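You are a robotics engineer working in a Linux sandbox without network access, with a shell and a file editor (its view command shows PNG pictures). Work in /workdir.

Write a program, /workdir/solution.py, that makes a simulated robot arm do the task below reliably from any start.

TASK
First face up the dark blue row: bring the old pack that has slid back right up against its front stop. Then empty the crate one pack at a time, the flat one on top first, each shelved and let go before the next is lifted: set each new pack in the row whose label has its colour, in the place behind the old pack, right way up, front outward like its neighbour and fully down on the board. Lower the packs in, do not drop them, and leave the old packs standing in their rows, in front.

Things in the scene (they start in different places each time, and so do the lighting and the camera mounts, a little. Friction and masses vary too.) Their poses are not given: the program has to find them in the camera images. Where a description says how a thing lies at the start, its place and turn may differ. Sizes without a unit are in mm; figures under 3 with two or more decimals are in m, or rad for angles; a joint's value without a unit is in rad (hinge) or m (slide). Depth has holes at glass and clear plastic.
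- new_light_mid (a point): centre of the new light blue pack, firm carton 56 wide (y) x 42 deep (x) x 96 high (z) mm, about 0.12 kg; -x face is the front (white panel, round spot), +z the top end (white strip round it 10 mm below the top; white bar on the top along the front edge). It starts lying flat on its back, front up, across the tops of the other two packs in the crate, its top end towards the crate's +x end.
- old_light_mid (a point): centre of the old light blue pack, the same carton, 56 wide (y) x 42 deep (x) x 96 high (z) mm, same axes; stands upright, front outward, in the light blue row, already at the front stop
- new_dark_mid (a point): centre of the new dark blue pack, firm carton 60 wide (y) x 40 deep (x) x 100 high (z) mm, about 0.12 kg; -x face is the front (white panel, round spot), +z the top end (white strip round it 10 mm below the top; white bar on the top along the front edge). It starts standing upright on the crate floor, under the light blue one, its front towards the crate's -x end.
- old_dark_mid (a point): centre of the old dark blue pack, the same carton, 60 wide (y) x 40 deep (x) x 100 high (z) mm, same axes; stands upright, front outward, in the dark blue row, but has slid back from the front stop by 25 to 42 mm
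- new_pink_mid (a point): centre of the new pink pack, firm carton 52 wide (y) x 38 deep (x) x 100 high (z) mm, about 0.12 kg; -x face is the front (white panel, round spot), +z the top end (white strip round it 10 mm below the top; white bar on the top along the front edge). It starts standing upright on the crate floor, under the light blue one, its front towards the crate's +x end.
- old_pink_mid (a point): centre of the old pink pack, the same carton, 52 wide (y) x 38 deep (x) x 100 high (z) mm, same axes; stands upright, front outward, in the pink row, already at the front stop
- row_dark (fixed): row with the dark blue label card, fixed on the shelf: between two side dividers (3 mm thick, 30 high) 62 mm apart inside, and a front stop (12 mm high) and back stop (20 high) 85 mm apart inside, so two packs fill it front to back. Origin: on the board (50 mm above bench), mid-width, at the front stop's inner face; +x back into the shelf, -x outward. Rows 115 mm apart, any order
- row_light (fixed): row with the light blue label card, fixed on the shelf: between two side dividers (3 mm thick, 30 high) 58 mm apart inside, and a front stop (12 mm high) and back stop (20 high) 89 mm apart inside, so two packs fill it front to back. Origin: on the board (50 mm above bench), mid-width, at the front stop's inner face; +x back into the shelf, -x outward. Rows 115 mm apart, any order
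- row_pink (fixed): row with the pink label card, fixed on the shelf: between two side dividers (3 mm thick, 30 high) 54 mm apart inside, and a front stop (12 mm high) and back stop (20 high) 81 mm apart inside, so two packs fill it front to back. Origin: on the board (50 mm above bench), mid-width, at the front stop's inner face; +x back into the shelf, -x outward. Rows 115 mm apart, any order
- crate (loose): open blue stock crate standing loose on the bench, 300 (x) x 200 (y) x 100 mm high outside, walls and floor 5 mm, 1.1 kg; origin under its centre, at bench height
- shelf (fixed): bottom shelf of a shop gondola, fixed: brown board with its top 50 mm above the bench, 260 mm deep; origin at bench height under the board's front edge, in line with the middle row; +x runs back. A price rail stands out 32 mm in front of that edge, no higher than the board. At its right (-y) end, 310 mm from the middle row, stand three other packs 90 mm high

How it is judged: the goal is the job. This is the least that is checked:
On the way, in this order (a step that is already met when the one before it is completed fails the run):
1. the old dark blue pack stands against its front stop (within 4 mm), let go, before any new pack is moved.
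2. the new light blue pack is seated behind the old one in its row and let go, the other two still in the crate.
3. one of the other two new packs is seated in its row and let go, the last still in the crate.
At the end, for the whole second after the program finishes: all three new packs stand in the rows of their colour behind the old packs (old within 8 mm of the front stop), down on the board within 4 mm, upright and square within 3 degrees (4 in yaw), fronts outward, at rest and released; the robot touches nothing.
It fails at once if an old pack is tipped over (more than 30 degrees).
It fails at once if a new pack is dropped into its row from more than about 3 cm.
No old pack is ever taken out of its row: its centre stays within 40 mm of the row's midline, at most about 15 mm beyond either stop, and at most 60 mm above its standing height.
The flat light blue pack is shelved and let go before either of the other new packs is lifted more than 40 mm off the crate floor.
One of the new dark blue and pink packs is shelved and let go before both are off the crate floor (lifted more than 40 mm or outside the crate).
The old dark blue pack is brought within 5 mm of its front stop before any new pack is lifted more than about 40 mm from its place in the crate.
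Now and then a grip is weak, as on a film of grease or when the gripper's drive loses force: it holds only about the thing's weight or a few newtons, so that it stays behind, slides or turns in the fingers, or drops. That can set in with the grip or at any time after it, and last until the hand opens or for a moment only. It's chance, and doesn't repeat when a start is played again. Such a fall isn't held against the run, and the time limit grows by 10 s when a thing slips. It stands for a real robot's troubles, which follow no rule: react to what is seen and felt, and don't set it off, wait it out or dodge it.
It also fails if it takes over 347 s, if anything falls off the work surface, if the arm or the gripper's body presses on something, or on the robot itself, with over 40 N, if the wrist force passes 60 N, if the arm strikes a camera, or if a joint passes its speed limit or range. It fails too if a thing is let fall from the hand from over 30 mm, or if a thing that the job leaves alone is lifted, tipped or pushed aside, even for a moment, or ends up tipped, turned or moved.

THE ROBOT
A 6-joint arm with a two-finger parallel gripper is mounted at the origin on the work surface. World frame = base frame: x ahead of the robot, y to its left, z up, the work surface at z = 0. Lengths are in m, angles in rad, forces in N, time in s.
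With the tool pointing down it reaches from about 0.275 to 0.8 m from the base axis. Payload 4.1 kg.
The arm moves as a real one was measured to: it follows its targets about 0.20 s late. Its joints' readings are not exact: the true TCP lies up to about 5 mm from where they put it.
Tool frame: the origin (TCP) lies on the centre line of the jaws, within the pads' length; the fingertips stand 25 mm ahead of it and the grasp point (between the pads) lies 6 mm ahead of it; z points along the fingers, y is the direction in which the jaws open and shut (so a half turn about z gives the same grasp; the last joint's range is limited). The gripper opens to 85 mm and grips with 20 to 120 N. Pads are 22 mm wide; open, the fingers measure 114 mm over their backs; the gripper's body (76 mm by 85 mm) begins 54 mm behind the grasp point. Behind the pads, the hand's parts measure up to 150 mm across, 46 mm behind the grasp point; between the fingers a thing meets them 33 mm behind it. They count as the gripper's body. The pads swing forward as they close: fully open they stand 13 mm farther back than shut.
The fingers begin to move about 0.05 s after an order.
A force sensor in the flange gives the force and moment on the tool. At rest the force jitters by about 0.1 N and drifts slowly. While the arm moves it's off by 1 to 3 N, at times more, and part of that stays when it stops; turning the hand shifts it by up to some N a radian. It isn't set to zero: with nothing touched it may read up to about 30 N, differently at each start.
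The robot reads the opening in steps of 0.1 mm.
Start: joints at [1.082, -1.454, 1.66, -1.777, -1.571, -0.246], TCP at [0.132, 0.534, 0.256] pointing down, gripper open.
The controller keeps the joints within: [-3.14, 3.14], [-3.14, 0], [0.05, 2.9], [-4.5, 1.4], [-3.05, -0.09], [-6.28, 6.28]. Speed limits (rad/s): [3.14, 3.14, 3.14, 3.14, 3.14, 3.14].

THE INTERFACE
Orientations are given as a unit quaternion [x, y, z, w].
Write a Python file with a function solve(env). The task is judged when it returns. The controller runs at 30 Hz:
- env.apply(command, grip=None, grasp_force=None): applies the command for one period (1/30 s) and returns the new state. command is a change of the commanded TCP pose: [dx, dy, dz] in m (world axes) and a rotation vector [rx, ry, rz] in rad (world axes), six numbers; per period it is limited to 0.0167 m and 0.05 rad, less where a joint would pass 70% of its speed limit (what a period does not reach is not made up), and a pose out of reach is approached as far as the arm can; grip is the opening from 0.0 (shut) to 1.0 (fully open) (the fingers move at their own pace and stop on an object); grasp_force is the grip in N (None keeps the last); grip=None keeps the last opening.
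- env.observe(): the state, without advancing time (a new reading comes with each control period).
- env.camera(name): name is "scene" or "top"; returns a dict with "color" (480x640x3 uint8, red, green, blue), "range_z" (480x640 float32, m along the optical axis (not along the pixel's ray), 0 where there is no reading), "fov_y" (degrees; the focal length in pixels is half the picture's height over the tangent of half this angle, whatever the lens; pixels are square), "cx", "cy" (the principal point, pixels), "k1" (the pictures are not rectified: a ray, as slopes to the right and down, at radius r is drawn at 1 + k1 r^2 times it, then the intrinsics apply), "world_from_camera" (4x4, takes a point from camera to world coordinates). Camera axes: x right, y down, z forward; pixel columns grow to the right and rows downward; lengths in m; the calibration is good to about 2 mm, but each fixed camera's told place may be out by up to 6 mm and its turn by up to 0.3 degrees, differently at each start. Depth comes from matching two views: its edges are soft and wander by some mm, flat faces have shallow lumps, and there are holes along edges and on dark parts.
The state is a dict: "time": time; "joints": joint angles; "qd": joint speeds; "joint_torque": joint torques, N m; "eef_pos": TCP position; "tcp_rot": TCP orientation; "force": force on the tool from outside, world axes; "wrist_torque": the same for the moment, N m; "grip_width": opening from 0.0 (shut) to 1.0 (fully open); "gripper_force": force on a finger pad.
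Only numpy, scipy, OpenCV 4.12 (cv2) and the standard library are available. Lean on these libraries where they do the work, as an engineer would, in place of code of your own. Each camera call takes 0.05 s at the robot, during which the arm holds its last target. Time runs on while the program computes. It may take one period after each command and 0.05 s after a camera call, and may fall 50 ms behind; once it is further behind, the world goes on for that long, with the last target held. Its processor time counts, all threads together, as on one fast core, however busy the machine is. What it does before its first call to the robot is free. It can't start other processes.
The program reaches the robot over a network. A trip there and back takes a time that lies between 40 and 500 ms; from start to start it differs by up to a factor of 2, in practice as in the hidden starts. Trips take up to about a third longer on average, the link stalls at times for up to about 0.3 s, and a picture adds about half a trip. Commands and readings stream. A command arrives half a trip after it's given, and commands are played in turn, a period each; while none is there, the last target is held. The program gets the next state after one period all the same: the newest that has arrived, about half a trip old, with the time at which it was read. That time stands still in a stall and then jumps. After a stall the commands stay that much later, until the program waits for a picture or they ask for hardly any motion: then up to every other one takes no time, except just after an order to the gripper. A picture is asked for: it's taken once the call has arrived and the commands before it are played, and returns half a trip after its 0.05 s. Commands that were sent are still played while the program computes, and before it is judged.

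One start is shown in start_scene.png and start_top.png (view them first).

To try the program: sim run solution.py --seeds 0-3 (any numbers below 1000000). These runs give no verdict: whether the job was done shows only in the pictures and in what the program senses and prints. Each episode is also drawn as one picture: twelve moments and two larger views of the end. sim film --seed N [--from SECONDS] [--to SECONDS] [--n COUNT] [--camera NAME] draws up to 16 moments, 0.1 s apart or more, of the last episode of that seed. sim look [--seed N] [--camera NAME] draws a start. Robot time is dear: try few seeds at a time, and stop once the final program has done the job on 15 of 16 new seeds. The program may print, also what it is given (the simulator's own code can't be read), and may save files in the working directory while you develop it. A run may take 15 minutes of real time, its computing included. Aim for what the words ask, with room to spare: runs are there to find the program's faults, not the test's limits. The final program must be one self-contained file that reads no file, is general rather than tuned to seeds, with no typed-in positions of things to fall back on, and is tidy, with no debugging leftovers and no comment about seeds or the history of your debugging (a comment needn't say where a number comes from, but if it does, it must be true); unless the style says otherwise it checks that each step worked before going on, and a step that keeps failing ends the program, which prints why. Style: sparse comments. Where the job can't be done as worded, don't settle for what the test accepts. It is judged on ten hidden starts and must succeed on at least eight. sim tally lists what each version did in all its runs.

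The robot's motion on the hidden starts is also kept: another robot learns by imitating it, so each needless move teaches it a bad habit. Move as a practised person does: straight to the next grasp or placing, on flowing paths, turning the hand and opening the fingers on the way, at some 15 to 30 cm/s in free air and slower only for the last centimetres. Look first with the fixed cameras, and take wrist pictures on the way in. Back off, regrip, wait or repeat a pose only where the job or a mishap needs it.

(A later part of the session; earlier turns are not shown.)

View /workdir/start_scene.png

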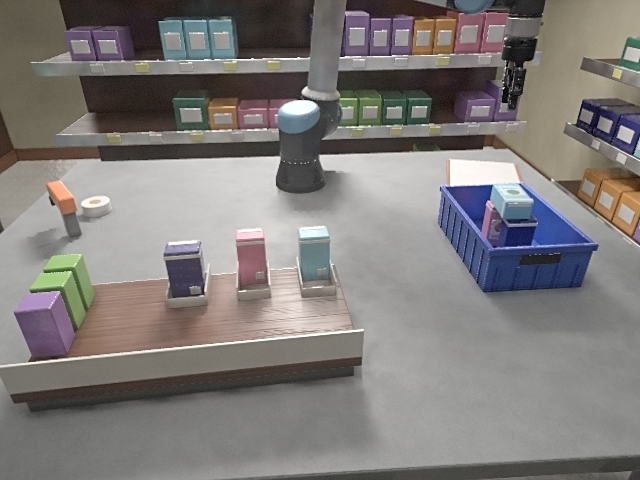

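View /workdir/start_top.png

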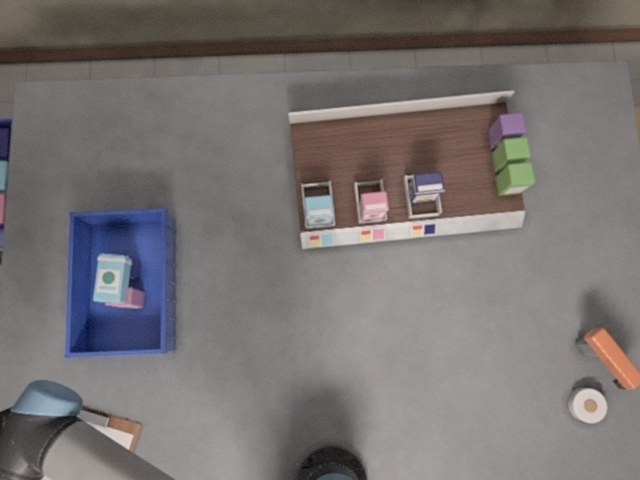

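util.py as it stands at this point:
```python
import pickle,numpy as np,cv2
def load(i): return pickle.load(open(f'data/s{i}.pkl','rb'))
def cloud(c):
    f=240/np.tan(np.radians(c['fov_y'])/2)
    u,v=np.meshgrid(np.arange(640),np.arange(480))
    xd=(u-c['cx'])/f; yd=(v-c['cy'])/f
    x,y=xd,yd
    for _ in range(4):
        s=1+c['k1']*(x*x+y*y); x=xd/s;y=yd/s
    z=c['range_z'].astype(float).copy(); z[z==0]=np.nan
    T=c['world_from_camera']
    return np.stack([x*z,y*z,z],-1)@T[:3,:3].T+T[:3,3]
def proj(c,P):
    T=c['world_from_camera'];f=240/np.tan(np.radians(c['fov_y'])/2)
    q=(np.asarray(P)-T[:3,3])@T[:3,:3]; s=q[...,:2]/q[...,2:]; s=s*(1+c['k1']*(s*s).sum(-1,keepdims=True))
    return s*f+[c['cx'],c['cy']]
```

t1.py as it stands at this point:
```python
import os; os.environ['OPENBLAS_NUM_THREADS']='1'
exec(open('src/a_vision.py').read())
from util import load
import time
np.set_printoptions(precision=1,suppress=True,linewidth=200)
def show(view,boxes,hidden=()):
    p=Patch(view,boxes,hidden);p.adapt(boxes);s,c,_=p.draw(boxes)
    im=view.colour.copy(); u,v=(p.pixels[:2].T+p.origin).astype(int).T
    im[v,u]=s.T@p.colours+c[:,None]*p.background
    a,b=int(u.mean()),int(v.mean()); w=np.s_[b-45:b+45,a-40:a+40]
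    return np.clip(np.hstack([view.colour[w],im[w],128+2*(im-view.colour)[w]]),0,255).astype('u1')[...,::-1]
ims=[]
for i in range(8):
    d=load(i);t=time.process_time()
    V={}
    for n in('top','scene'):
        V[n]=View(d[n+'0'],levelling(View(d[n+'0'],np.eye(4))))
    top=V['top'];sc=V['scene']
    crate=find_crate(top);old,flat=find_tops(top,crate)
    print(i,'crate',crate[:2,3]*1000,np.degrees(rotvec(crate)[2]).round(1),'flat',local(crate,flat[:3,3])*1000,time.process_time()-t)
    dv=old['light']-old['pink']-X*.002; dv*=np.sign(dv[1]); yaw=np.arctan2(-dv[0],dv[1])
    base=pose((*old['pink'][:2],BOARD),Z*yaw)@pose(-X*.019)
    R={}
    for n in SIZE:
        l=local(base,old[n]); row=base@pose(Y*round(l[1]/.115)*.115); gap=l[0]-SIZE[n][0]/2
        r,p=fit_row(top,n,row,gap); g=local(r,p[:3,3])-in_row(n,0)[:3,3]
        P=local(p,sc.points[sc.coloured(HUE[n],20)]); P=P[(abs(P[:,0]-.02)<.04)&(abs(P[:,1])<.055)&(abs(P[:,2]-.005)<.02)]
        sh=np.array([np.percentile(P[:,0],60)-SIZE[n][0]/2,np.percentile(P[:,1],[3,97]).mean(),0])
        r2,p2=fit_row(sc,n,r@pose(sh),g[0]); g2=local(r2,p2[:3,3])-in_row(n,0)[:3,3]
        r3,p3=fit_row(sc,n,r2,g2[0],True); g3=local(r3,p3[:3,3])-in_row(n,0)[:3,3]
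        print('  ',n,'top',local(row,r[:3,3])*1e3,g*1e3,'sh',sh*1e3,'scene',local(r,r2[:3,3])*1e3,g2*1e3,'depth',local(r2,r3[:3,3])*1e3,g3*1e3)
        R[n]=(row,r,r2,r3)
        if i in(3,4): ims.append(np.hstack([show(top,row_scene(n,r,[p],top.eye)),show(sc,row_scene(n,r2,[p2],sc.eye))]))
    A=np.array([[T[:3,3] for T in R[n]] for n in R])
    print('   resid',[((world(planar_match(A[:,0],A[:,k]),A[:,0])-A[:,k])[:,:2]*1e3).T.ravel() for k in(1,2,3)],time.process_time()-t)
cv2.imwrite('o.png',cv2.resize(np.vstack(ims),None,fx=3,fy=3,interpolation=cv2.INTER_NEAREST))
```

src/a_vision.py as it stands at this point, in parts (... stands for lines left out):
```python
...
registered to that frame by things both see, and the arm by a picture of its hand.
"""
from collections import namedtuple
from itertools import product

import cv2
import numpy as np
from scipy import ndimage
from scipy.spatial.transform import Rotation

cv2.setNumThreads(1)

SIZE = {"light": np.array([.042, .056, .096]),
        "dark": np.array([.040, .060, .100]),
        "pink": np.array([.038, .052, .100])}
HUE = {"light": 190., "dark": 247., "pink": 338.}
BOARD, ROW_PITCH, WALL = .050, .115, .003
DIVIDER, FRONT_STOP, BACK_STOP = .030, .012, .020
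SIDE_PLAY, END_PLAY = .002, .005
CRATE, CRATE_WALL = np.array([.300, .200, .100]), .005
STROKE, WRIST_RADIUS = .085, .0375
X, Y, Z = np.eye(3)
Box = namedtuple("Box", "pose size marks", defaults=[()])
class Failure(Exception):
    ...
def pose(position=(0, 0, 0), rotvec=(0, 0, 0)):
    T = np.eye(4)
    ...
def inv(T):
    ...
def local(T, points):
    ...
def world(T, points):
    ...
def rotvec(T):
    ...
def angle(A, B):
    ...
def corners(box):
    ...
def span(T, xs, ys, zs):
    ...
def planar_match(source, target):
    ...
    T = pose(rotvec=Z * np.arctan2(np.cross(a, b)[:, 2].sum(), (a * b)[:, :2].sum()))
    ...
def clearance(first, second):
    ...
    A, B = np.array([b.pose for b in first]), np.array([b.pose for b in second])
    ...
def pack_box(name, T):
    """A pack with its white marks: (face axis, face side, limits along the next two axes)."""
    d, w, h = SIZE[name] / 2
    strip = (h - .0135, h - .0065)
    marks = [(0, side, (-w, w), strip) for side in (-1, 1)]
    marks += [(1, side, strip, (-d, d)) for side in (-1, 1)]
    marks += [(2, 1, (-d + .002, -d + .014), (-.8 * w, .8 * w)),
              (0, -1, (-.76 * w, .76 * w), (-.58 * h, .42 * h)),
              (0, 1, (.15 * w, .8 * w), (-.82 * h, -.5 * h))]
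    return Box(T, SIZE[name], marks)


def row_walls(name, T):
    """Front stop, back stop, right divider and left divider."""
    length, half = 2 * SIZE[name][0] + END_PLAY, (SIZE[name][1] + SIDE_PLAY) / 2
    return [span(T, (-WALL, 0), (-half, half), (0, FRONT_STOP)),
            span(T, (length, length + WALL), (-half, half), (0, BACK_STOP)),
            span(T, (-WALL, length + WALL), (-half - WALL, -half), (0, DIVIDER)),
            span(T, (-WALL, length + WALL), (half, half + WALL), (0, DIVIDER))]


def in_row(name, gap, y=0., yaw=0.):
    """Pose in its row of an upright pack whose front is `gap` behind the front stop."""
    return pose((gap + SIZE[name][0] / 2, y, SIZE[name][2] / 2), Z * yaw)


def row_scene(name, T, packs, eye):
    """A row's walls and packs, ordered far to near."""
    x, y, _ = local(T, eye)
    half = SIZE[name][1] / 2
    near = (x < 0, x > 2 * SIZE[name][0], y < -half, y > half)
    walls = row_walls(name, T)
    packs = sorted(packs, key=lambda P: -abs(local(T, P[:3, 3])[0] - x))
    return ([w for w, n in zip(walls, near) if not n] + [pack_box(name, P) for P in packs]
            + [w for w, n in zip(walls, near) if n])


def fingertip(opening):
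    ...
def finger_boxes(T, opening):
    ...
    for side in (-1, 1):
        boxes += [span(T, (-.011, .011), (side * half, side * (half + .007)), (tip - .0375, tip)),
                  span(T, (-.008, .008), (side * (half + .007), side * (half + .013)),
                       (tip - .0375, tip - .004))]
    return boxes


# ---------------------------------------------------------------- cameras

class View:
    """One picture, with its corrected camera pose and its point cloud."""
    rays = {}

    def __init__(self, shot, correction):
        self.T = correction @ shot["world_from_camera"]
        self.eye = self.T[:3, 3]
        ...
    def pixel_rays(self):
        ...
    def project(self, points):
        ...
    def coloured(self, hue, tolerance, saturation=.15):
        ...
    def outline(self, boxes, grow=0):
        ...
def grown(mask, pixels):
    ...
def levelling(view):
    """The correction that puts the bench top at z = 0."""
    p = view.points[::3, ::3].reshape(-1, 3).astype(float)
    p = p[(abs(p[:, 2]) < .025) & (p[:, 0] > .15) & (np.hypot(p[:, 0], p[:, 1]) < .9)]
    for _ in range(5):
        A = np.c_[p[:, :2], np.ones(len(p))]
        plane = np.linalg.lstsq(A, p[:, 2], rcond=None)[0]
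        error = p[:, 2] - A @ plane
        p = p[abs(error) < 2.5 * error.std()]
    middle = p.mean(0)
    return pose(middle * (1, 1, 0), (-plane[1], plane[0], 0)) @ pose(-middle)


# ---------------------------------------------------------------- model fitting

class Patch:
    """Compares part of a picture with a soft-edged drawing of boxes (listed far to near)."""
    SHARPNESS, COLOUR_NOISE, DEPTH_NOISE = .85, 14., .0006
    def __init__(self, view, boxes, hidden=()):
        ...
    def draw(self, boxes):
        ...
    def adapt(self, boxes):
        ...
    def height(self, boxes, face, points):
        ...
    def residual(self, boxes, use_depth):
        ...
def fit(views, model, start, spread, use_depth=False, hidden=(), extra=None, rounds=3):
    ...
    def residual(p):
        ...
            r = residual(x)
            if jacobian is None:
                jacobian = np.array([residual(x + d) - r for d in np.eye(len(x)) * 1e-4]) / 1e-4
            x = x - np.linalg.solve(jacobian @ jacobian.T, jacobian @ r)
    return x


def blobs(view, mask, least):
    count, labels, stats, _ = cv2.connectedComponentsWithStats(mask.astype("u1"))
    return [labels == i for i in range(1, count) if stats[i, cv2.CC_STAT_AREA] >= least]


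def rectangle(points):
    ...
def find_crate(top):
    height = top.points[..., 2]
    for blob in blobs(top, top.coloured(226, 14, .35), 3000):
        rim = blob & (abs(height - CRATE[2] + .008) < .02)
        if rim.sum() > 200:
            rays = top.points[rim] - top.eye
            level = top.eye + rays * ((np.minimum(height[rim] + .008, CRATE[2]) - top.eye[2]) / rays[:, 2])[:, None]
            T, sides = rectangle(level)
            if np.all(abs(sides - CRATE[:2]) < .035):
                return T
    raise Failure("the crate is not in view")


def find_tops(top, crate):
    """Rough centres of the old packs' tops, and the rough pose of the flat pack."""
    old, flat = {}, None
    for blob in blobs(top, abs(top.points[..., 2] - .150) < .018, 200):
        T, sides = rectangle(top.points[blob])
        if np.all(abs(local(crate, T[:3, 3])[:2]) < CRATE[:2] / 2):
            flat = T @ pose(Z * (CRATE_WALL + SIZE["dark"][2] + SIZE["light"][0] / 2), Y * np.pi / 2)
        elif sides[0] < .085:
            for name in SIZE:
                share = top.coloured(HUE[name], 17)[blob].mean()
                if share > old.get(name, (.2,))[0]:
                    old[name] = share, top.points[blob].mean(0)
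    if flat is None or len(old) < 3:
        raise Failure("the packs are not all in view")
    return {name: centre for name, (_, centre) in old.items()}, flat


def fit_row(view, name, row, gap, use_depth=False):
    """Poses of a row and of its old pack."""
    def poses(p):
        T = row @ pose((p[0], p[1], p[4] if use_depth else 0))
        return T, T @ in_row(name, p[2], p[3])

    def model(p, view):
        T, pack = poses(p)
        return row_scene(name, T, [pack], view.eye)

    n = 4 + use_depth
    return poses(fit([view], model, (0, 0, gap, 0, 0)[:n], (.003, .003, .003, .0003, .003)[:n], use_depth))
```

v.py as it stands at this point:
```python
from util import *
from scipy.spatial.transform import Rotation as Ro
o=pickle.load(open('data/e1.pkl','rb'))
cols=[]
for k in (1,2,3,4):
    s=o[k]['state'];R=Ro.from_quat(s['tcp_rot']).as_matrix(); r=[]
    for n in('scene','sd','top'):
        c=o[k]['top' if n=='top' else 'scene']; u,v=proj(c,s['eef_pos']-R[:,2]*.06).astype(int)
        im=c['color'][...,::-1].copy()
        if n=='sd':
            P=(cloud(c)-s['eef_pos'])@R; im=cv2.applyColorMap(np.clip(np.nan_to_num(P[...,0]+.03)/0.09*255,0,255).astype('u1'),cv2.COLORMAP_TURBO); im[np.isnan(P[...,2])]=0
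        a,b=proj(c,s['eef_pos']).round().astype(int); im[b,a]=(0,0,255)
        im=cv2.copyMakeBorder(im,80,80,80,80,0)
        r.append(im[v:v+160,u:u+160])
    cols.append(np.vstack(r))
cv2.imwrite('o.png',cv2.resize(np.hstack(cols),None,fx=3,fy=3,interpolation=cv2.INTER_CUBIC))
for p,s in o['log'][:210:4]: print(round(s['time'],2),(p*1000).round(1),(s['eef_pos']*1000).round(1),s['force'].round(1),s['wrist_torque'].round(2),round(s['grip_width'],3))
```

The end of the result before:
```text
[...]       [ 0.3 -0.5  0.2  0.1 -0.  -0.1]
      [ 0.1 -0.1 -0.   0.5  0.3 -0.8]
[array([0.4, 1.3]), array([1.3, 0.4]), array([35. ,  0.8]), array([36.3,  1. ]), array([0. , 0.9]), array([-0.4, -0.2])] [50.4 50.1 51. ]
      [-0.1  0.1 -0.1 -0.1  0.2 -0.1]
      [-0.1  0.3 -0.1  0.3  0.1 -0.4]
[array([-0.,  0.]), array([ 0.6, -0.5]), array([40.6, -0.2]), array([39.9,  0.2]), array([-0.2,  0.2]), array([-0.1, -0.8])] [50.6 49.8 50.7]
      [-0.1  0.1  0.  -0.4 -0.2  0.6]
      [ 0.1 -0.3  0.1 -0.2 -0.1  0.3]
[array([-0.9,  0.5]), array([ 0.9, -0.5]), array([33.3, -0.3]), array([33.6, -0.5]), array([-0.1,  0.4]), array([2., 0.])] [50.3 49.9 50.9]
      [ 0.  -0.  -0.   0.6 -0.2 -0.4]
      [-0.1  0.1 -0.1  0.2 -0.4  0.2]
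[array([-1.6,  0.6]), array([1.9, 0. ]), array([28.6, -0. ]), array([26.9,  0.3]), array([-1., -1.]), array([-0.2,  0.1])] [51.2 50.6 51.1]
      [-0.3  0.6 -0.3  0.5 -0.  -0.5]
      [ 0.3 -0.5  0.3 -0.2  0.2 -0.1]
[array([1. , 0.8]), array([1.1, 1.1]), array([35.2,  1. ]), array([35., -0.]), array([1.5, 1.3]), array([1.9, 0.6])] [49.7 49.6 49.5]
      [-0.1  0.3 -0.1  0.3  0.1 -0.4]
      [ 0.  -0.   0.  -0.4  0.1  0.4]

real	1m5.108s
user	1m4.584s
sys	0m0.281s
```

```bash
cd /workdir; python3 - <<'E'
s=open('src/a_vision.py').read()
a=s.index("    d, w, h = SIZE[name] / 2\n    strip"); b=s.index("\n\ndef row_walls")
s=s[:a]+'''    size = SIZE[name] - .0015  # rounded edges make it look smaller
    d, w, h = size / 2
    strip = (h - .0125, h - .0045)
    marks = [(0, side, (-w, w), strip) for side in (-1, 1)]
    marks += [(1, side, strip, (-d, d)) for side in (-1, 1)]
    marks += [(2, 1, (-d + .001, -d + .012), (-.86 * w, .86 * w)),
              (0, -1, (-.86 * w, .86 * w), (-.65 * h, .43 * h)),
              (0, 1, (.13 * w, .76 * w), (-.74 * h, -.42 * h))]
    return Box(T, size, marks)
'''+s[b:]
s=s.replace("span(T, (-WALL, 0), (-half, half), (0, FRONT_STOP))","span(T, (-.008, 0), (-half, half), (0, FRONT_STOP))")
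s=s.replace("(-WALL, length + WALL), (","(-.002, length + .002), (")
s=s.replace('''    return ([w for w, n in zip(walls, near) if not n] + [pack''','''    floor = span(T, (0, 2 * SIZE[name][0] + END_PLAY), (-half - .002, half + .002), (0, 0))
    return ([floor] + [w for w, n in zip(walls, near) if not n] + [pack''')
s=s.replace("= .85, 14.","= .9, 14.")
s=s.replace("def in_row(name, gap, y=0., yaw=0.):","def in_row(name, gap, y=0.):").replace("SIZE[name][2] / 2), Z * yaw)","SIZE[name][2] / 2))")
s=s.replace('''

# ---------------------------------------------------------------- cameras''','''

def hand_boxes(T, opening):
    root, half = fingertip(opening) - .0375, opening / 2
    links = [span(T, (-.0135, .0135), (side * (half + .003), side * (half + .028)), (-.04, root))
             for side in (-1, 1)]
    return finger_boxes(T, opening) + links + [
        span(T, (-.0195, .0195), (-half - .02, half + .02), (-.04, -.027)),
        span(T, (-.0195, .0195), (-.075, .075), (-.10, -.04)),
        span(T, (-.038, .038), (-.0425, .0425), (-.19, -.048)),
        span(T, (-.06, .06), (-.06, .06), (-.31, -.19))]


def crate_walls(T):
    x, y, z = CRATE * (.5, .5, 1)
    lip = .004
    return ([span(T, (s * (x - CRATE_WALL), s * (x + lip)), (-y, y), (0, z)) for s in (-1, 1)]
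            + [span(T, (-x, x), (s * (y - CRATE_WALL), s * (y + lip)), (0, z)) for s in (-1, 1)]
            + [span(T, (-x, x), (-y, y), (0, CRATE_WALL))])


def shelf_boxes(middle_row):
    """Board with price rail, back wall, and the other packs."""
    return [span(middle_row, (-.05, .26), (-.36, .175), (-BOARD, 0)),
            span(middle_row, (.235, .26), (-.36, .175), (0, .05)),
            span(middle_row, (0, .21), (-.35, -.27), (0, .095))]


# ---------------------------------------------------------------- cameras''')
a=s.index("def fit_row(")
s=s[:a]+'''def fit_row(view, name, row, gap, use_depth=False):
    """Poses of a row and of its old pack."""
    def poses(p):
        T = row @ pose(p[:3])
        return T, T @ in_row(name, p[3], p[4])

    def model(p, view):
        T, pack = poses(p)
        return row_scene(name, T, [pack], view.eye)

    spread = (.003, .003, .003 if use_depth else 1e-6, .003, .0003)
    return poses(fit([view], model, (0, 0, 0, gap, 0), spread, use_depth))


def front_gap(name, row, pack):
    return local(row, pack[:3, 3])[0] - SIZE[name][0] / 2


def fit_pack(views, name, start, free_axes, hidden=(), scenery=None):
    """Refine a pack's place, and its turn about the given axes of its own."""
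    free_axes = np.reshape(free_axes, (-1, 3))

    def moved(p):
        return start @ pose(p[:3], p[3:] @ free_axes / .05)

    def model(p, view):
        return scenery(moved(p), view) if scenery else [pack_box(name, moved(p))]

    n = 3 + len(free_axes)
    return moved(fit(views, model, np.zeros(n), np.full(n, .002), True, hidden))


def with_marks_matched(views, name, T, hidden):
    """Of the four poses with the same outline, the one whose white marks are seen."""
    def evidence(P):
        total, boxes = 0., [pack_box(name, P)]
        for view in views:
            patch = Patch(view, boxes, hidden)
            patch.adapt(boxes)
            white = np.log(np.maximum(patch.colours.min(1), 0) + 10)
            total += (patch.area * np.clip(white - white[patch.parent] - .08, -.1, .2))[~patch.is_face].sum()
        return total

    return max((T @ pose(rotvec=axis * np.pi) for axis in (0 * X, X, Y, Z)), key=evidence)


def fit_hand(view, T, opening):
    """How far the hand is seen to be from where it is believed to be."""
    body = local(T, view.points[view.outline([span(T, (-.04, .04), (-.04, .04), (-.125, -.095))])])
    body = body[(abs(body[:, 2] + .11) < .012) & (np.hypot(body[:, 0], body[:, 1]) < .06)][:, :2]
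    if len(body) < 80:
        raise Failure("the hand is not in view")
    toward = local(T, view.eye)[:2]
    toward /= np.linalg.norm(toward)

    def off_body(p):
        return (np.linalg.norm(body - p[:2], axis=1) - WRIST_RADIUS) / Patch.DEPTH_NOISE

    shift = np.zeros(3)
    for _ in range(2):
        shift[:2] = optimize.least_squares(off_body, shift[:2], loss="soft_l1", x_scale=.001).x
        body = body[(body - shift[:2]) @ toward > .75 * WRIST_RADIUS]

    def model(p, view):
        boxes = finger_boxes(T @ pose(p), opening)
        return [boxes[i] for i in order]

    def contrast(p):
        inside = view.outline(finger_boxes(T @ pose(p), opening)[1::2])
        beyond = view.outline(finger_boxes(T @ pose(p + Z * .008), opening)[1::2])
        return view.value[beyond & ~inside].mean() - view.value[inside].mean()

    order = np.argsort([-abs(local(b.pose, view.eye)[1]) for b in finger_boxes(T, opening)])
    shift = max((shift + (0, y, z) for y in (-.002, 0, .002) for z in np.arange(-.006, .007, .002)), key=contrast)
    return T[:3, :3] @ fit([view], model, shift, [.003] * 3, extra=off_body)


class Search:
    """Rough search for the pose at which a pack best covers the candidate pixels, in depth too."""

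    def __init__(self, name, views, masks):
        self.views, self.masks, self.size = views, masks, SIZE[name]
        self.random = np.random.default_rng(0)
        points, normals, areas = [], [], []
        for axis, side in product(range(3), (-1, 1)):
            ticks = [(np.arange(n) + .5) / n - .5 for n in (4, 5, 8)]
            ticks[axis] = [side / 2]
            face = list(product(*ticks))
            points += face
            normals += [side * np.eye(3)[axis]] * len(face)
            areas += [self.size.prod() / self.size[axis] / len(face)] * len(face)
        self.points, self.normals, self.areas = (np.array(points) * self.size).T, np.array(normals).T, np.array(areas)

    def score(self, poses):
        """For each pose, the area confirmed less the area seen through, and the area facing the cameras."""
        score, whole = 0., 0.
        for view, mask in zip(self.views, self.masks):
            T = inv(view.T) @ poses
            p = T[:, :3, :3] @ self.points + T[:, :3, 3:]
            facing = -((T[:, :3, :3] @ self.normals) * p).sum(1) / p[:, 2]
            area = np.maximum(facing, 0) * self.areas
            slope = p[:, :2] / p[:, 2:]
            drawn = slope * (1 + view.k1 * (slope ** 2).sum(1, keepdims=True)) * view.focal
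            u, v = (drawn + view.centre[:, None] + .5).astype(int).swapaxes(0, 1)
            pixel = np.ravel_multi_index((v, u), mask.shape, mode="clip")
            beyond = view.depth.take(pixel) - p[:, 2]
            agree = np.nan_to_num(1 / (1 + (beyond / .006) ** 2), nan=.4) * mask.take(pixel)
            through = np.nan_to_num(np.clip(beyond / .015 - .5, 0, 1))
            score, whole = score + (area * (agree - through)).sum(1), whole + area.sum(1)
        lowest = poses[:, 2, 3] - abs(poses[:, 2, :3]) @ self.size / 2
        return score + np.minimum(lowest + .002, 0) * .1, whole

    def confirmed(self, T):
        score, whole = self.score(T[None])
        return score[0] / whole[0]

    def best(self, starts, shift, turn, steps=9):
        """Keep the best poses and shake them, less each time; the shakes are along the pack's axes."""
        poses = np.array(starts)
        for scale in np.geomspace(1, .1, steps):
            elite = poses[np.argsort(-self.score(poses)[0])[:8]]
            shake = np.tile(np.eye(4), (120, 1, 1))
            shake[:, :3, :3] = Rotation.from_rotvec(self.random.normal(size=(120, 3)) * turn * scale).as_matrix()
            shake[:, :3, 3] = self.random.normal(size=(120, 3)) * shift * scale
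            poses = np.concatenate([elite, np.resize(elite, shake.shape) @ shake])
        return poses[np.argmax(self.score(poses)[0])]


def own_colour(view, name):
    return view.coloured(HUE[name], HUE_RANGE[name], .1)


def pack_pixels(view, name):
    """Weights: 1 for the pack's colour, 0 for the other packs' colours, and between for the rest."""
    weight = np.full(view.depth.shape, .6, "f4")
    for other in SIZE:
        weight[view.coloured(HUE[other], HUE_RANGE[other], .3)] = 0
    weight[own_colour(view, name)] = 1
    return weight


def unexplained(view, known):
    """Pixels of low things on the bench that are none of the known boxes."""
    x, y, z = cv2.split(view.points)
    mask = (z > .012) & (z < .21) & (x > .05) & (abs(np.hypot(x, y) - .56) < .36)
    points = view.points[mask]
    left = np.arange(len(points))
    for box in known:
        outside = abs(local(box.pose, points[left])) > box.size / 2 + .007
        left = left[outside[:, 0] | outside[:, 1] | outside[:, 2]]
    mask[mask] = np.isin(np.arange(len(points)), left)
    return mask


def locate(views, name, known, hand):
    """Pose of a loose pack, however it lies, or None."""
    free = [unexplained(view, known + hand) for view in views]
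    search = Search(name, views, [pack_pixels(v, name) * grown(f, 2) for v, f in zip(views, free)])
    clumps = []
    for view, mask in zip(views, free):
        mask = cv2.morphologyEx((mask & own_colour(view, name)).astype("u1"), cv2.MORPH_OPEN, np.ones((3, 3)))
        clumps += [view.points[blob] for blob in blobs(mask, 25)]
    if not clumps:
        return None
    found = []
    for resting in (np.eye(4), pose(rotvec=Y * np.pi / 2), pose(rotvec=X * np.pi / 2)):
        half = abs(resting[2, :3]) @ SIZE[name] / 2
        centres = [(*np.median(c[:, :2], 0), max(np.percentile(c[:, 2], 90) - half, half))
                   for c in sorted(clumps, key=len)[-5:]]
        starts = [pose(np.add(c, (x, y, 0)), Z * yaw) @ resting for c in centres
                  for x, y in product((-.015, 0, .015), repeat=2) for yaw in np.arange(8) * np.pi / 8]
        found.append(search.best(starts, .008, .2))
    T = found[np.argmax(search.score(np.array(found))[0])]
    if search.confirmed(T) < .15:
        return None
    T = with_marks_matched(views, name, T, hand)
    up = np.argmax(abs(T[2, :3]))
    lean = np.cross(T[:3, up] * np.sign(T[2, up]), Z)
    level = pose(T[:3, 3], lean) @ pose(rotvec=rotvec(T))
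    if np.linalg.norm(lean) < .2 and search.confirmed(level) > .85 * search.confirmed(T):
        T = fit_pack(views, name, level, np.eye(3)[up], hand)
    else:
        T = fit_pack(views, name, T, np.eye(3), hand)
    return with_marks_matched(views, name, T, hand)
'''
s=s.replace("from scipy import ndimage","from scipy import ndimage, optimize")
s=s.replace("def blobs(view, mask, least)","def blobs(mask, least)").replace("blobs(top, ","blobs(")
s=s.replace('''HUE = {"light": 190., "dark": 247., "pink": 338.}''','''HUE = {"light": 190., "dark": 250., "pink": 328.}
HUE_RANGE = {"light": 20., "dark": 17., "pink": 30.}''')
s=s.replace("top.coloured(HUE[name], 17)[blob]","own_colour(top, name)[blob]")
open('src/a_vision.py','w').write(s)
E
cat > src/b_arm.py <<'E'


# ---------------------------------------------------------------- arm

RATE = 30
FAST, NEAR, TURN_SPEED = .28, .10, 1.3
JOINT_LOW = np.array([-3.0, -3.0, .30, -4.4, -2.8])
JOINT_HIGH = np.array([3.0, -.1, 2.7, 1.3, -.35])


def joints(T):
    """Joint angles for a tool pose (the last modulo a full turn), or None out of easy reach."""
    upper, fore, offset, shoulder, wrist, tool = .425, .392, .134, .163, .1, .2484
    centre = T[:3, 3] - tool * T[:3, 2]
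    if min(np.hypot(*centre[:2]), np.hypot(*T[:2, 3])) < .24:
        return None
    q1 = np.arctan2(centre[1], centre[0]) - np.arcsin(offset / np.hypot(*centre[:2]))
    outward, axis = np.array([np.cos(q1), np.sin(q1), 0]), np.array([-np.sin(q1), np.cos(q1), 0])
    link = np.cross(T[:3, 2], axis)
    link /= np.linalg.norm(link)
    r, h = (centre - wrist * link) @ outward, centre[2] - wrist * link[2] - shoulder
    q3 = np.arccos(np.clip((r * r + h * h - upper ** 2 - fore ** 2) / (2 * upper * fore), -1, 1))
    q2 = -np.arctan2(h, r) - np.arctan2(fore * np.sin(q3), upper + fore * np.cos(q3))
    q4 = np.arctan2(-link[2], link @ outward) - np.pi / 2 - q2 - q3
    q = np.array([q1, q2, q3, q4, -np.arccos(T[:3, 2] @ axis), np.arctan2(-T[:3, 1] @ link, T[:3, 0] @ link)])
    return q if np.all((q[:5] > JOINT_LOW) & (q[:5] < JOINT_HIGH)) else None


def raised(T, height):
    return pose(Z * height) @ T


def at_height(T, z):
    return raised(T, z - T[2, 3])


def between(A, B, share):
    T = A @ pose(rotvec=rotvec(inv(A) @ B) * share)
    T[:3, 3] += (B[:3, 3] - A[:3, 3]) * share
    return T


def flowing_path(start, waypoints, blend=13):
    """One pose per period through (pose, speed) waypoints; overlapping the legs rounds the corners."""
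    poses = [start] + [T for T, _ in waypoints]
    shifts = np.diff([T[:3, 3] for T in poses], axis=0)
    turns = np.array([rotvec(B @ inv(A)) for A, B in zip(poses, poses[1:])])
    periods = RATE * np.maximum(np.linalg.norm(shifts, axis=1) / [speed for _, speed in waypoints],
                                np.linalg.norm(turns, axis=1) / TURN_SPEED) + 1e-6
    ends = np.cumsum(periods)
    ticks = np.arange(1 - blend // 2, ends[-1] + blend // 2 + 1)
    window = np.sqrt(np.hanning(blend + 2)[1:-1])
    progress = ndimage.convolve1d(np.clip((ticks[:, None] - ends) / periods + 1, 0, 1),
                                  window / window.sum(), axis=0, mode="nearest")
    path = np.tile(start, (len(ticks), 1, 1))
    path[:, :3, 3] += progress @ shifts
    for share, turn in zip(progress.T, turns):
        path[:, :3, :3] = Rotation.from_rotvec(np.outer(share, turn)).as_matrix() @ path[:, :3, :3]
    return path


class Arm:
    """Streams tool poses given in the cameras' frame."""

    def __init__(self, env):
        self.env, self.state = env, env.observe()
        self.offset = np.zeros(3)
        self.target = self.measured()
        self.wrenches = deque(maxlen=8)

    def measured(self):
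        return pose(self.state["eef_pos"] + self.offset, Rotation.from_quat(self.state["tcp_rot"]).as_rotvec())

    def opening(self):
        return self.state["grip_width"] * STROKE

    def boxes(self):
        return hand_boxes(self.target, self.opening())

    def wrench(self, samples=8):
        return np.median(list(self.wrenches)[-samples:], 0)

    def correct(self, shift):
        self.offset = self.offset + shift
        self.target = pose(shift) @ self.target

    def tick(self, command=np.zeros(6), **gripper):
        self.state = self.env.apply(command, **gripper)
        self.wrenches.append(np.r_[self.state["force"], self.state["wrist_torque"]])

    def step_to(self, T):
        before, after = (joints(pose(-self.offset) @ P) for P in (self.target, T))
        parts = 2
        if before is not None and after is not None:
            parts = 1 + int(abs((after - before + np.pi) % (2 * np.pi) - np.pi).max() * RATE / 2.)
        for _ in range(parts):
            self.tick(np.r_[T[:3, 3] - self.target[:3, 3], rotvec(T @ inv(self.target))] / parts)
        self.target = T

    def move(self, waypoints, grasp=np.eye(4), until=lambda: False, blend=13):
        """Take the tool, or the thing held by `grasp`, through the waypoints. True if `until` stopped it."""
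        for T in flowing_path(self.target @ inv(grasp), waypoints, blend) @ grasp:
            if until():
                return True
            self.step_to(T)
        return False

    def settle(self, tolerance=.0005, until=lambda: False):
        for _ in range(2 * RATE):
            if until() or np.linalg.norm(self.measured()[:3, 3] - self.target[:3, 3]) < tolerance:
                break
            self.tick()
        return until()

    def halt(self):
        """Take back the part of a slow move that the readings do not show yet."""
        self.move([(self.measured(), FAST)], blend=1)

    def open(self, width):
        self.tick(grip=min(width / STROKE, 1.))

    def release(self, width):
        self.open(width)
        for _ in range(9):
            self.tick()

    def grip(self, width, force):
        """Close the fingers; True if they stop at the expected width."""
        self.tick(grip=0., grasp_force=force)
        readings = {}
        for _ in range(3 * RATE):
            self.tick()
            readings[self.state["time"]] = self.opening()
            recent = list(readings.values())[-3:]
            if len(recent) == 3 and np.ptp(recent) < .0004 and recent[-1] < width + .004:
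                break
        return abs(self.opening() - width) < .004
E
cat > src/c_job.py <<'E'


# ---------------------------------------------------------------- the job

GRIP_FORCE = 40.
CARRY = .225
ATTEMPTS = 7

Grasp = namedtuple("Grasp", "tool width slant")
Plan = namedtuple("Plan", "tool width opening goal shelves")


def grasps(name):
    """Tool poses in the pack's frame, all the way round both ways that the jaws can span it."""
    half, found = SIZE[name] / 2, []
    for (jaw, across), inset, degrees in product(((Y, X), (X, Y)), (0, .009), range(-175, 181, 5)):
        s, c = np.sin(np.radians(degrees)), np.cos(np.radians(degrees))
        slant = min(abs(degrees), 180 - abs(degrees))
        if inset and not 20 <= slant <= 50:
            continue
        out = abs(s) * (half @ across) + abs(c) * half[2] - (.017 if slant > 10 else .015)
        if slant <= 50:
            along = min((out - inset * abs(s)) / abs(c), half[2] - .003)
        else:
            along = (half[2] - .008) * (90 - slant) / 40
        aside = (out - along * abs(c)) / s if slant else 0.
        T = pose(across * aside + Z * along * np.sign(c))
        inward = -(across * s + Z * c)
        T[:3, :3] = np.c_[np.cross(jaw, inward), jaw, inward]
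        found.append(Grasp(T, SIZE[name] @ jaw, slant))
    return found


def tilt(tool):
    return np.degrees(np.arccos(np.clip(-tool[2, 2], -1, 1)))


class Job:
    def __init__(self, env):
        self.env, self.arm = env, Arm(env)
        self.correction, self.rows, self.old, self.new = {}, {}, {}, {}

    def look(self, camera):
        view = View(self.env.camera(camera), self.correction[camera])
        self.arm.state = self.env.observe()
        return view

    def survey(self):
        """Find the rows, the crate and the packs in sight, and register the cameras to each other."""
        views = []
        for camera in ("top", "scene"):
            shot = self.env.camera(camera)
            self.correction[camera] = levelling(View(shot, np.eye(4)))
            views.append(View(shot, self.correction[camera]))
        top, scene = views
        crate = find_crate(top)
        tops, flat = find_tops(top, crate)

        def heading(points):
            left = max(points, key=lambda p: p[1]) - min(points, key=lambda p: p[1])
            return Z * np.arctan2(-left[0], left[1])

        def scene_shift(name, T):
            seen = Search(name, [scene], [pack_pixels(scene, name)]).best([T], .008, 0, 5)
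            return pose((seen - T)[:3, 3] * (1, 1, 0))

        fronts = [tops[name] - X * SIZE[name][0] / 2 for name in ("pink", "light")]
        base = pose((*fronts[0][:2], BOARD), heading(fronts))
        pairs = []
        for name in SIZE:
            x, y, _ = local(base, tops[name])
            row, pack = fit_row(top, name, base @ pose(Y * ROW_PITCH * round(y / ROW_PITCH)), x - SIZE[name][0] / 2)
            self.rows[name], self.old[name] = fit_row(
                scene, name, scene_shift(name, pack) @ row, front_gap(name, row, pack), True)
            pairs.append((row[:3, 3], self.rows[name][:3, 3]))
        yaw = heading([p for _, p in pairs])
        for poses in (self.rows, self.old):
            poses.update({name: pose(T[:3, 3], yaw) for name, T in poses.items()})

        flat = fit_pack([top], "light", flat, X)
        seen = fit_pack([scene], "light", scene_shift("light", flat) @ flat, [])
        match = planar_match(*np.array(pairs + [(flat[:3, 3], seen[:3, 3])] * 3).swapaxes(0, 1))
        self.correction["top"] = match @ self.correction["top"]
        self.new["light"] = between(match @ flat, seen, .5)
        self.crate, self.first_view = match @ crate, scene
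        middle = sorted(self.rows.values(), key=lambda T: T[1, 3])[1]
        self.fixtures = shelf_boxes(middle) + crate_walls(self.crate) + [span(np.eye(4), (-1, 1), (-1, 1), (-.1, 0))]
        self.fixtures += [wall for name, row in self.rows.items() for wall in row_walls(name, row)]

    def obstacles(self, moving):
        packs = list(self.old.items()) + [(name, T) for name, T in self.new.items() if name != moving]
        return self.fixtures + [Box(T, SIZE[name]) for name, T in packs]

    def slot(self, name):
        return self.rows[name] @ in_row(name, SIZE[name][0] + END_PLAY / 2)

    # ------------------------------------------------------------ looking

    def find(self, name, views):
        T = locate(views, name, self.obstacles(name), self.arm.boxes())
        self.new.pop(name, None)
        if T is not None:
            self.new[name] = T

    def find_again(self, names):
        """Look for the loose packs after a mishap, moving the arm aside if it hides the first."""
        for turn in (0, .6, -1.2):
            if turn:
                here = at_height(self.arm.target, .30)
                azimuth = np.arctan2(here[1, 3], here[0, 3])
                side = side if turn < 0 else -np.sign(azimuth - .3)
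                aside = between(here, pose(rotvec=np.cross(here[:3, 2], -Z)) @ here, 1.)
                aside[:3, 3] = world(pose(rotvec=Z * (azimuth + side * turn)), (.45, 0, .30))
                self.arm.move([(raised(self.arm.target, .04), FAST), (aside, FAST)])
            self.arm.settle(.003)
            views = [self.look("top"), self.look("scene")]
            for name in names:
                self.new.pop(name, None)
            for name in names:
                self.find(name, views)
            if names[0] in self.new:
                return
        raise Failure(f"the new {names[0]} pack is nowhere to be seen")

    def see_held(self, view, name, tool):
        """Pose of the pack in the hand, which may have slid or turned there, or None."""
        expected = self.arm.target @ inv(tool)
        jaw = abs(tool[:3, 1]).round()
        search = Search(name, [view], [pack_pixels(view, name)])
        T = search.best([expected], .004, 0, 4)
        pivot = pose(tool[:3, 3])
        starts = [expected @ pivot @ pose(rotvec=jaw * a) @ inv(pivot) for a in np.arange(-1.6, 1.61, .1)]
        turned = search.best(starts + [T], .008 - .006 * jaw, .12 * jaw, 7)
        if search.confirmed(turned) > search.confirmed(T) + .04:
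            T = turned
        if search.confirmed(T) < .4:
            return None
        return fit_pack([view], name, T, jaw, self.fingers_in_front(view))

    def fingers_in_front(self, view):
        tool, opening = self.arm.target, self.arm.opening()
        return hand_boxes(tool, opening)[:6]

    def see_in_row(self, view, name, expected, others):
        row = self.rows[name]
        search = Search(name, [view], [pack_pixels(view, name)])
        T = search.best(expected, (.004, .001, .002), 0, 4)
        T = fit_pack([view], name, T, Y, self.fingers_in_front(view),
                     lambda P, v: row_scene(name, row, others + [P], v.eye))
        return T if search.confirmed(T) > .35 else None

    def seated(self, name):
        if name not in self.new:
            return False
        slot, T = self.slot(name), self.new[name]
        return np.all(abs(local(slot, T[:3, 3])) < (.006, .004, .0035)) and angle(slot, T) < .07

    # ------------------------------------------------------------ planning

    def fits(self, tool, opening, obstacles, margin):
        if tilt(tool) > 66 or any(joints(raised(tool, h)) is None for h in (0, .045)):
            return False
        return all(clearance(hand_boxes(raised(tool, h), opening), obstacles) > margin for h in (0, .03, .06))

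    def bench_spots(self, near):
        """Bare places on the bench, in sight of the scene camera, nearest first."""
        view, spots = self.first_view, []
        patch = np.array(list(product(np.linspace(-.07, .07, 6), np.linspace(-.07, .07, 6), [0])))
        for radius, azimuth in product(np.arange(.36, .66, .04), np.arange(-.8, 1.2, .08)):
            spot = radius * np.array([np.cos(azimuth), np.sin(azimuth), 0])
            u, v = view.project(spot + patch).round().astype(int).T
            if u.min() >= 0 and u.max() < view.depth.shape[1] and np.mean(abs(view.points[v, u, 2]) < .01) > .93:
                if all(np.linalg.norm(spot - other) > .07 for other in spots):
                    spots.append(spot)
        return sorted(spots, key=lambda spot: np.linalg.norm(spot - near))[:4]

    def goals(self, name, T):
        """Where to take a pack, best first: its row, or else the bench, for a better grasp from there."""
        yield self.slot(name), True
        obstacles = [box for box in self.obstacles(name) if box.pose[2, 3] > 0]
        spots = self.bench_spots(T[:3, 3])
        lying = [pose(rotvec=Y * np.pi / 2) @ pose(rotvec=Z * k * np.pi / 2) for k in range(4)]
        for restings, yaws in (([np.eye(4)], (0, 1, -1, 2, -2, 3, -3, 4)), (lying, (0, 2, -2, 4))):
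            for spot, yaw, resting in product(spots, yaws, restings):
                goal = pose(spot + Z * (abs(resting[2, :3]) @ SIZE[name] / 2), Z * yaw * np.pi / 4) @ resting
                if clearance([Box(goal, SIZE[name])], obstacles) > .025:
                    yield goal, False

    def plan(self, name):
        T, obstacles = self.new[name], self.obstacles(name)
        for spare, margin in ((.024, .003), (.012, .001), (.008, -.002)):
            usable = [g for g in grasps(name) if self.fits(T @ g.tool, g.width + spare, obstacles, margin)
                      and clearance(finger_boxes(T @ g.tool, g.width), obstacles) > min(margin, .002)]
            for goal, shelves in self.goals(name, T) if usable else ():
                weight = 1.6 if shelves else 1.
                for g in sorted(usable, key=lambda g: round(tilt(T @ g.tool) ** 2 + weight * tilt(goal @ g.tool) ** 2)):
                    if self.fits(goal @ g.tool, g.width + .002, obstacles, .0015):
                        tool = min((g.tool, g.tool @ pose(rotvec=Z * np.pi)), key=lambda P: self.wrist_cost(T @ P))
                        return Plan(tool, g.width, g.width + spare, goal, shelves)
        raise Failure(f"there is no room to grasp the new {name} pack")

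    def wrist_cost(self, tool):
        now = self.arm.state["joints"][5]
        turn = (joints(tool)[5] - now + np.pi) % (2 * np.pi) - np.pi
        return angle(self.arm.target, tool) + 10 * max(abs(now + turn) - 2., 0)

    def route(self, start, end, tool, body, obstacles):
        """Waypoints up, across and down, as low and round as reach and clearance allow."""
        distance = np.linalg.norm((end - start)[:2, 3])
        share = min(.07 / max(distance, 1e-6), .35)
        for height, rise in product((CARRY, CARRY + .03, CARRY + .07), (.04, .07, .10, .13, .16, .3)):
            out, back = (at_height(T, max(T[2, 3], min(T[2, 3] + rise, height))) for T in (start, end))
            way = [out, at_height(between(start, end, share), height),
                   at_height(between(start, end, 1 - share), height), back]
            way = [(T, FAST) for T in way]
            path = flowing_path(start, way + [(end, FAST)])[::3]
            path = [T for T in path if min(np.linalg.norm((T - P)[:2, 3]) + .05 * angle(T, P) for P in (start, end)) > .002]
            if all(joints(T @ tool) is not None and clearance(body(T), obstacles) > .006 for T in path):
                return way
        return [(at_height(T, CARRY + .03), FAST) for T in (start, end)]

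    # ------------------------------------------------------------ moving

    def reach(self, tool, opening, moving):
        """Bring the open hand round a pack, opening further once clear of the last one."""
        arm = self.arm
        way = self.route(arm.target, tool, np.eye(4), lambda T: hand_boxes(T, opening), self.obstacles(None))
        path = flowing_path(arm.target, way + [(raised(tool, .025), FAST), (tool, NEAR)])
        for i, T in enumerate(path):
            arm.step_to(T)
            if i == min(15, len(path) // 3):
                arm.open(opening)

    def face_up(self):
        arm, name = self.arm, "dark"
        row, width = self.rows[name], SIZE[name][1]
        tool = pose(Z * (SIZE[name][2] / 2 - .015), X * np.pi)
        above = raised(self.old[name] @ tool, .06)
        arm.move([(above, FAST)], blend=19)
        arm.settle(.004)
        arm.correct(fit_hand(self.look("scene"), arm.target, arm.opening()))
        for _ in range(4):
            start = self.old[name]
            goal = start @ pose(-X * (front_gap(name, row, start) + .0005))
            arm.move([(start @ tool, NEAR)])
            arm.settle(.012)
            if arm.grip(width, 25.):
                arm.move([(raised(start, .002), .03), (raised(goal, .002) @ pose(X * .004), .06),
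                          (raised(goal, .001), .02), (goal, .02)], tool, blend=7)
                arm.settle(.002)
            arm.release(width + .02)
            seen = self.see_in_row(self.look("scene"), name, [between(start, goal, s) for s in np.linspace(0, 1, 9)], [])
            if seen is None:
                raise Failure("the old dark pack is no longer standing in its row")
            gap = front_gap(name, row, seen)
            self.old[name] = row @ in_row(name, gap)
            if gap < .0025:
                return
        raise Failure("the old dark pack does not come up to its front stop")

    def lower(self, name, plan, tool):
        """Set the held pack down on its goal, feeling for edges in the way. True once it is down."""
        arm, goal = self.arm, plan.goal
        rest = arm.wrench()

        def pressed(limit=6.):
            return arm.wrench(2)[2] - rest[2] > limit

        if plan.shelves:
            past_old = raised(goal, SIZE[name][2] - .015) @ pose(X * .007)
            way = [(past_old, .15), (raised(goal, DIVIDER + .02), .15), (raised(goal, DIVIDER + .005), .07)]
            for attempt in range(6):
                if not (arm.move(way + [(raised(goal, DIVIDER - .003), .03)], tool, pressed, 9)
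                        or arm.settle(.0012, pressed)):
                    break
                load = arm.wrench(2) - rest
                side = np.sign(load[3:] @ goal[:3, 0])
                arm.move([(raised(goal, DIVIDER + .004), NEAR)], tool, blend=3)
                goal = goal @ pose(-Y * side * (.0012 if attempt % 2 == 0 else .0008))
                way = [(raised(goal, DIVIDER + .004), .01)]
            else:
                return False
            rest = arm.wrench(4)
        way = [(raised(goal, .005), .04 if plan.shelves else NEAR), (goal, .02), (raised(goal, -.003), .004)]
        if arm.move(way, tool, lambda: pressed(4.), 7) or arm.settle(until=lambda: pressed(4.)):
            arm.halt()
        return (arm.measured() @ inv(tool) - goal)[2, 3] < .005

    def transfer(self, name, waiting):
        """Pick the pack and set it down once. Its pose is forgotten if that goes wrong."""
        arm, plan = self.arm, self.plan(name)
        start, tool = self.new[name], plan.tool
        self.reach(start @ tool, plan.opening, name)
        del self.new[name]
        arm.settle(.012)
        if not arm.grip(plan.width, GRIP_FORCE):
            arm.release(plan.opening)
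            arm.move([(raised(arm.target, .045), NEAR)])
            return

        def lost():
            return arm.opening() < plan.width - .008

        def body(T):
            return hand_boxes(T @ tool, plan.width) + [Box(T, SIZE[name])]

        hover = at_height(plan.goal @ pose(X * .012), CARRY) if plan.shelves else raised(plan.goal, .05)
        way = self.route(start, hover, tool, body, self.obstacles(name))
        if arm.move([(raised(start, .008), NEAR)] + way + [(hover, FAST)], tool, lost) or arm.settle(.004, lost):
            return
        view = self.look("scene")
        held = self.see_held(view, name, tool)
        if held is None:
            return
        if any(other not in self.new for other in waiting):
            views = [self.look("top"), view]
            for other in waiting:
                self.find(other, views)
        tool = inv(held) @ arm.target
        for _ in range(4):
            arm.tick()
        if not self.lower(name, plan, tool):
            raise Failure("blocked")
        arm.release(plan.width + .02)
        view = self.look("scene")
        seen = self.see_in_row(view, name, [plan.goal], [self.old[name]]) if plan.shelves else None
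        if seen is None:
            self.find(name, [view])
        else:
            self.new[name] = seen

    def shelve(self, name, waiting):
        for _ in range(ATTEMPTS):
            if name not in self.new:
                self.find_again([name] + waiting)
            if not self.seated(name):
                self.transfer(name, waiting)
            if self.seated(name):
                return
        raise Failure(f"the new {name} pack could not be seated")

    def run(self):
        self.survey()
        self.face_up()
        order = ["light", "dark", "pink"]
        for i, name in enumerate(order):
            self.shelve(name, order[i + 1:])
        self.arm.move([(raised(self.arm.target, .07), .2)])
        self.arm.settle(.003)


def solve(env):
    try:
        Job(env).run()
    except Failure as failure:
        print("Stopped:", failure)
    else:
        print("Done: the dark blue row is faced up and the three new packs are shelved.")
E
cat > src/z_dev.py <<'E'


import pickle as _pk, time as _time, traceback as _tb
np.set_printoptions(precision=1, suppress=True, linewidth=200)
class _Env:
    def __init__(s, e): s.e=e; s.shots=[]; s.log=[]
    def observe(s): return s.e.observe()
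    def apply(s, c, **k):
        st=s.e.apply(c, **k); s.log.append((np.array(c),k,st)); return st
    def camera(s, n):
        c=s.e.camera(n); s.shots.append((n,c,s.e.observe())); return c
def _d(A,B):
    if B is None: return None
    D=inv(A)@B; return f"{D[:3,3]*1e3}mm {np.degrees(rotvec(D))}deg"
def _wrap(cls,n,f):
    o=getattr(cls,n)
    def w(s,*a,**k):
        i=len(_E.log); r=o(s,*a,**k); print(f"{_E.observe()['time']:.1f} {n}",f(s,r,i,*a)); return r
    setattr(cls,n,w)
def _F(i):
    F=np.array([l[2]['force'] for l in _E.log[max(i-1,0):]]); F=F-F[0]; return f"Fmax{abs(F).max(0)} end{F[-1]}"
_wrap(Job,'survey',lambda s,r,i:(s.crate[:2,3]*1e3,{n:(T[:2,3]*1e3,round(float(front_gap(n,T,s.old[n]))*1e3,1)) for n,T in s.rows.items()}))
_wrap(Arm,'correct',lambda s,r,i,d:d*1e3)
_wrap(Arm,'grip',lambda s,r,i,w,f:f"{r} {(s.opening()-w)*1e3:.1f} {_F(i)}")
_wrap(Job,'plan',lambda s,r,i,n:r and f"{n} tilt {tilt(s.new[n]@r.tool):.0f} shelves {r.shelves} spare {r.opening-r.width:.3f}")
_wrap(Job,'see_held',lambda s,r,i,v,n,t:_d(s.arm.target@inv(t),r))
_wrap(Job,'see_in_row',lambda s,r,i,v,n,e,o:_d(s.slot(n) if o else s.rows[n]@in_row(n,0),r))
_wrap(Job,'find',lambda s,r,i,n,v:(n,_d(s.crate,s.new.get(n))))
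_wrap(Job,'lower',lambda s,r,i,n,p,t:f"{r} {_d(p.goal,s.arm.measured()@inv(t))} {_F(i)}")
_solve=solve
def solve(env):
    global _E
    _E=_Env(env)
    try: _solve(_E)
    except Exception: print(_tb.format_exc())
    finally:
        k=int(_E.shots[0][1]['world_from_camera'][0,3]*1e6); print('rec',k)
        _pk.dump((_E.shots,_E.log),open(f'data/r{k}.pkl','wb'))
E
cat > mk.sh <<'E'
cat src/a_vision.py src/b_arm.py src/c_job.py > solution.py; cat solution.py src/z_dev.py > dev.py
E
sh mk.sh; cat > t3.py <<'E'
import os; os.environ['OPENBLAS_NUM_THREADS']='1'
from solution import *
from util import load
import time,pickle
np.set_printoptions(precision=2,suppress=True,linewidth=200)
class Env:
    def __init__(s,d): s.d=d
    def observe(s): return s.d['state']
    def camera(s,n): return s.d[n+'0']
for i in range(8):
    j=Job(Env(load(i)));t=time.process_time();j.survey();t1=time.process_time()
    j.old['dark']=j.rows['dark']@in_row('dark',0)
    p=j.plan('light');t2=time.process_time();T=j.new['light']
    w=j.route(T,at_height(p.goal@pose(X*.012),CARRY),p.tool,lambda T:hand_boxes(T@p.tool,p.width)+[Box(T,SIZE['light'])],j.obstacles('light'));t3=time.process_time()
    w2=j.route(j.old['dark']@pose(Z*.035,X*np.pi),T@p.tool,np.eye(4),lambda T:hand_boxes(T,.08),j.obstacles(None));t4=time.process_time()
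    L=locate([j.look('top'),j.look('scene')],'light',j.obstacles('light'),[]);t5=time.process_time()
    print(i,T[:3,3]*1e3,tilt(T@p.tool).round(),p.shelves,p.tool[:3,3]*1e3,np.array([a[2,3] for a,_ in w+w2]),np.diff([t,t1,t2,t3,t4,t5]),(L-T)[:3,3]*1e3,round(angle(L,T),3))
    if i==1:
        o=pickle.load(open('data/e1.pkl','rb'))
        for k in(1,2,3):
            j.arm.state=o[k]['state'];print('  hand',fit_hand(View(o[k]['scene'],j.correction['scene']),j.arm.measured(),j.arm.opening())*1e3,joints(j.arm.measured())-o[k]['state']['joints'])
E
python3 t3.py
```

```text
Traceback (most recent call last):
  File "/workdir/t3.py", line 11, in <module>
    j=Job(Env(load(i)));t=time.process_time();j.survey();t1=time.process_time()
  File "/workdir/solution.py", line 755, in __init__
    self.env, self.arm = env, Arm(env)
                              ~~~^^^^^
  File "/workdir/solution.py", line 647, in __init__
    self.wrenches = deque(maxlen=8)
                    ^^^^^
NameError: name 'deque' is not defined
```

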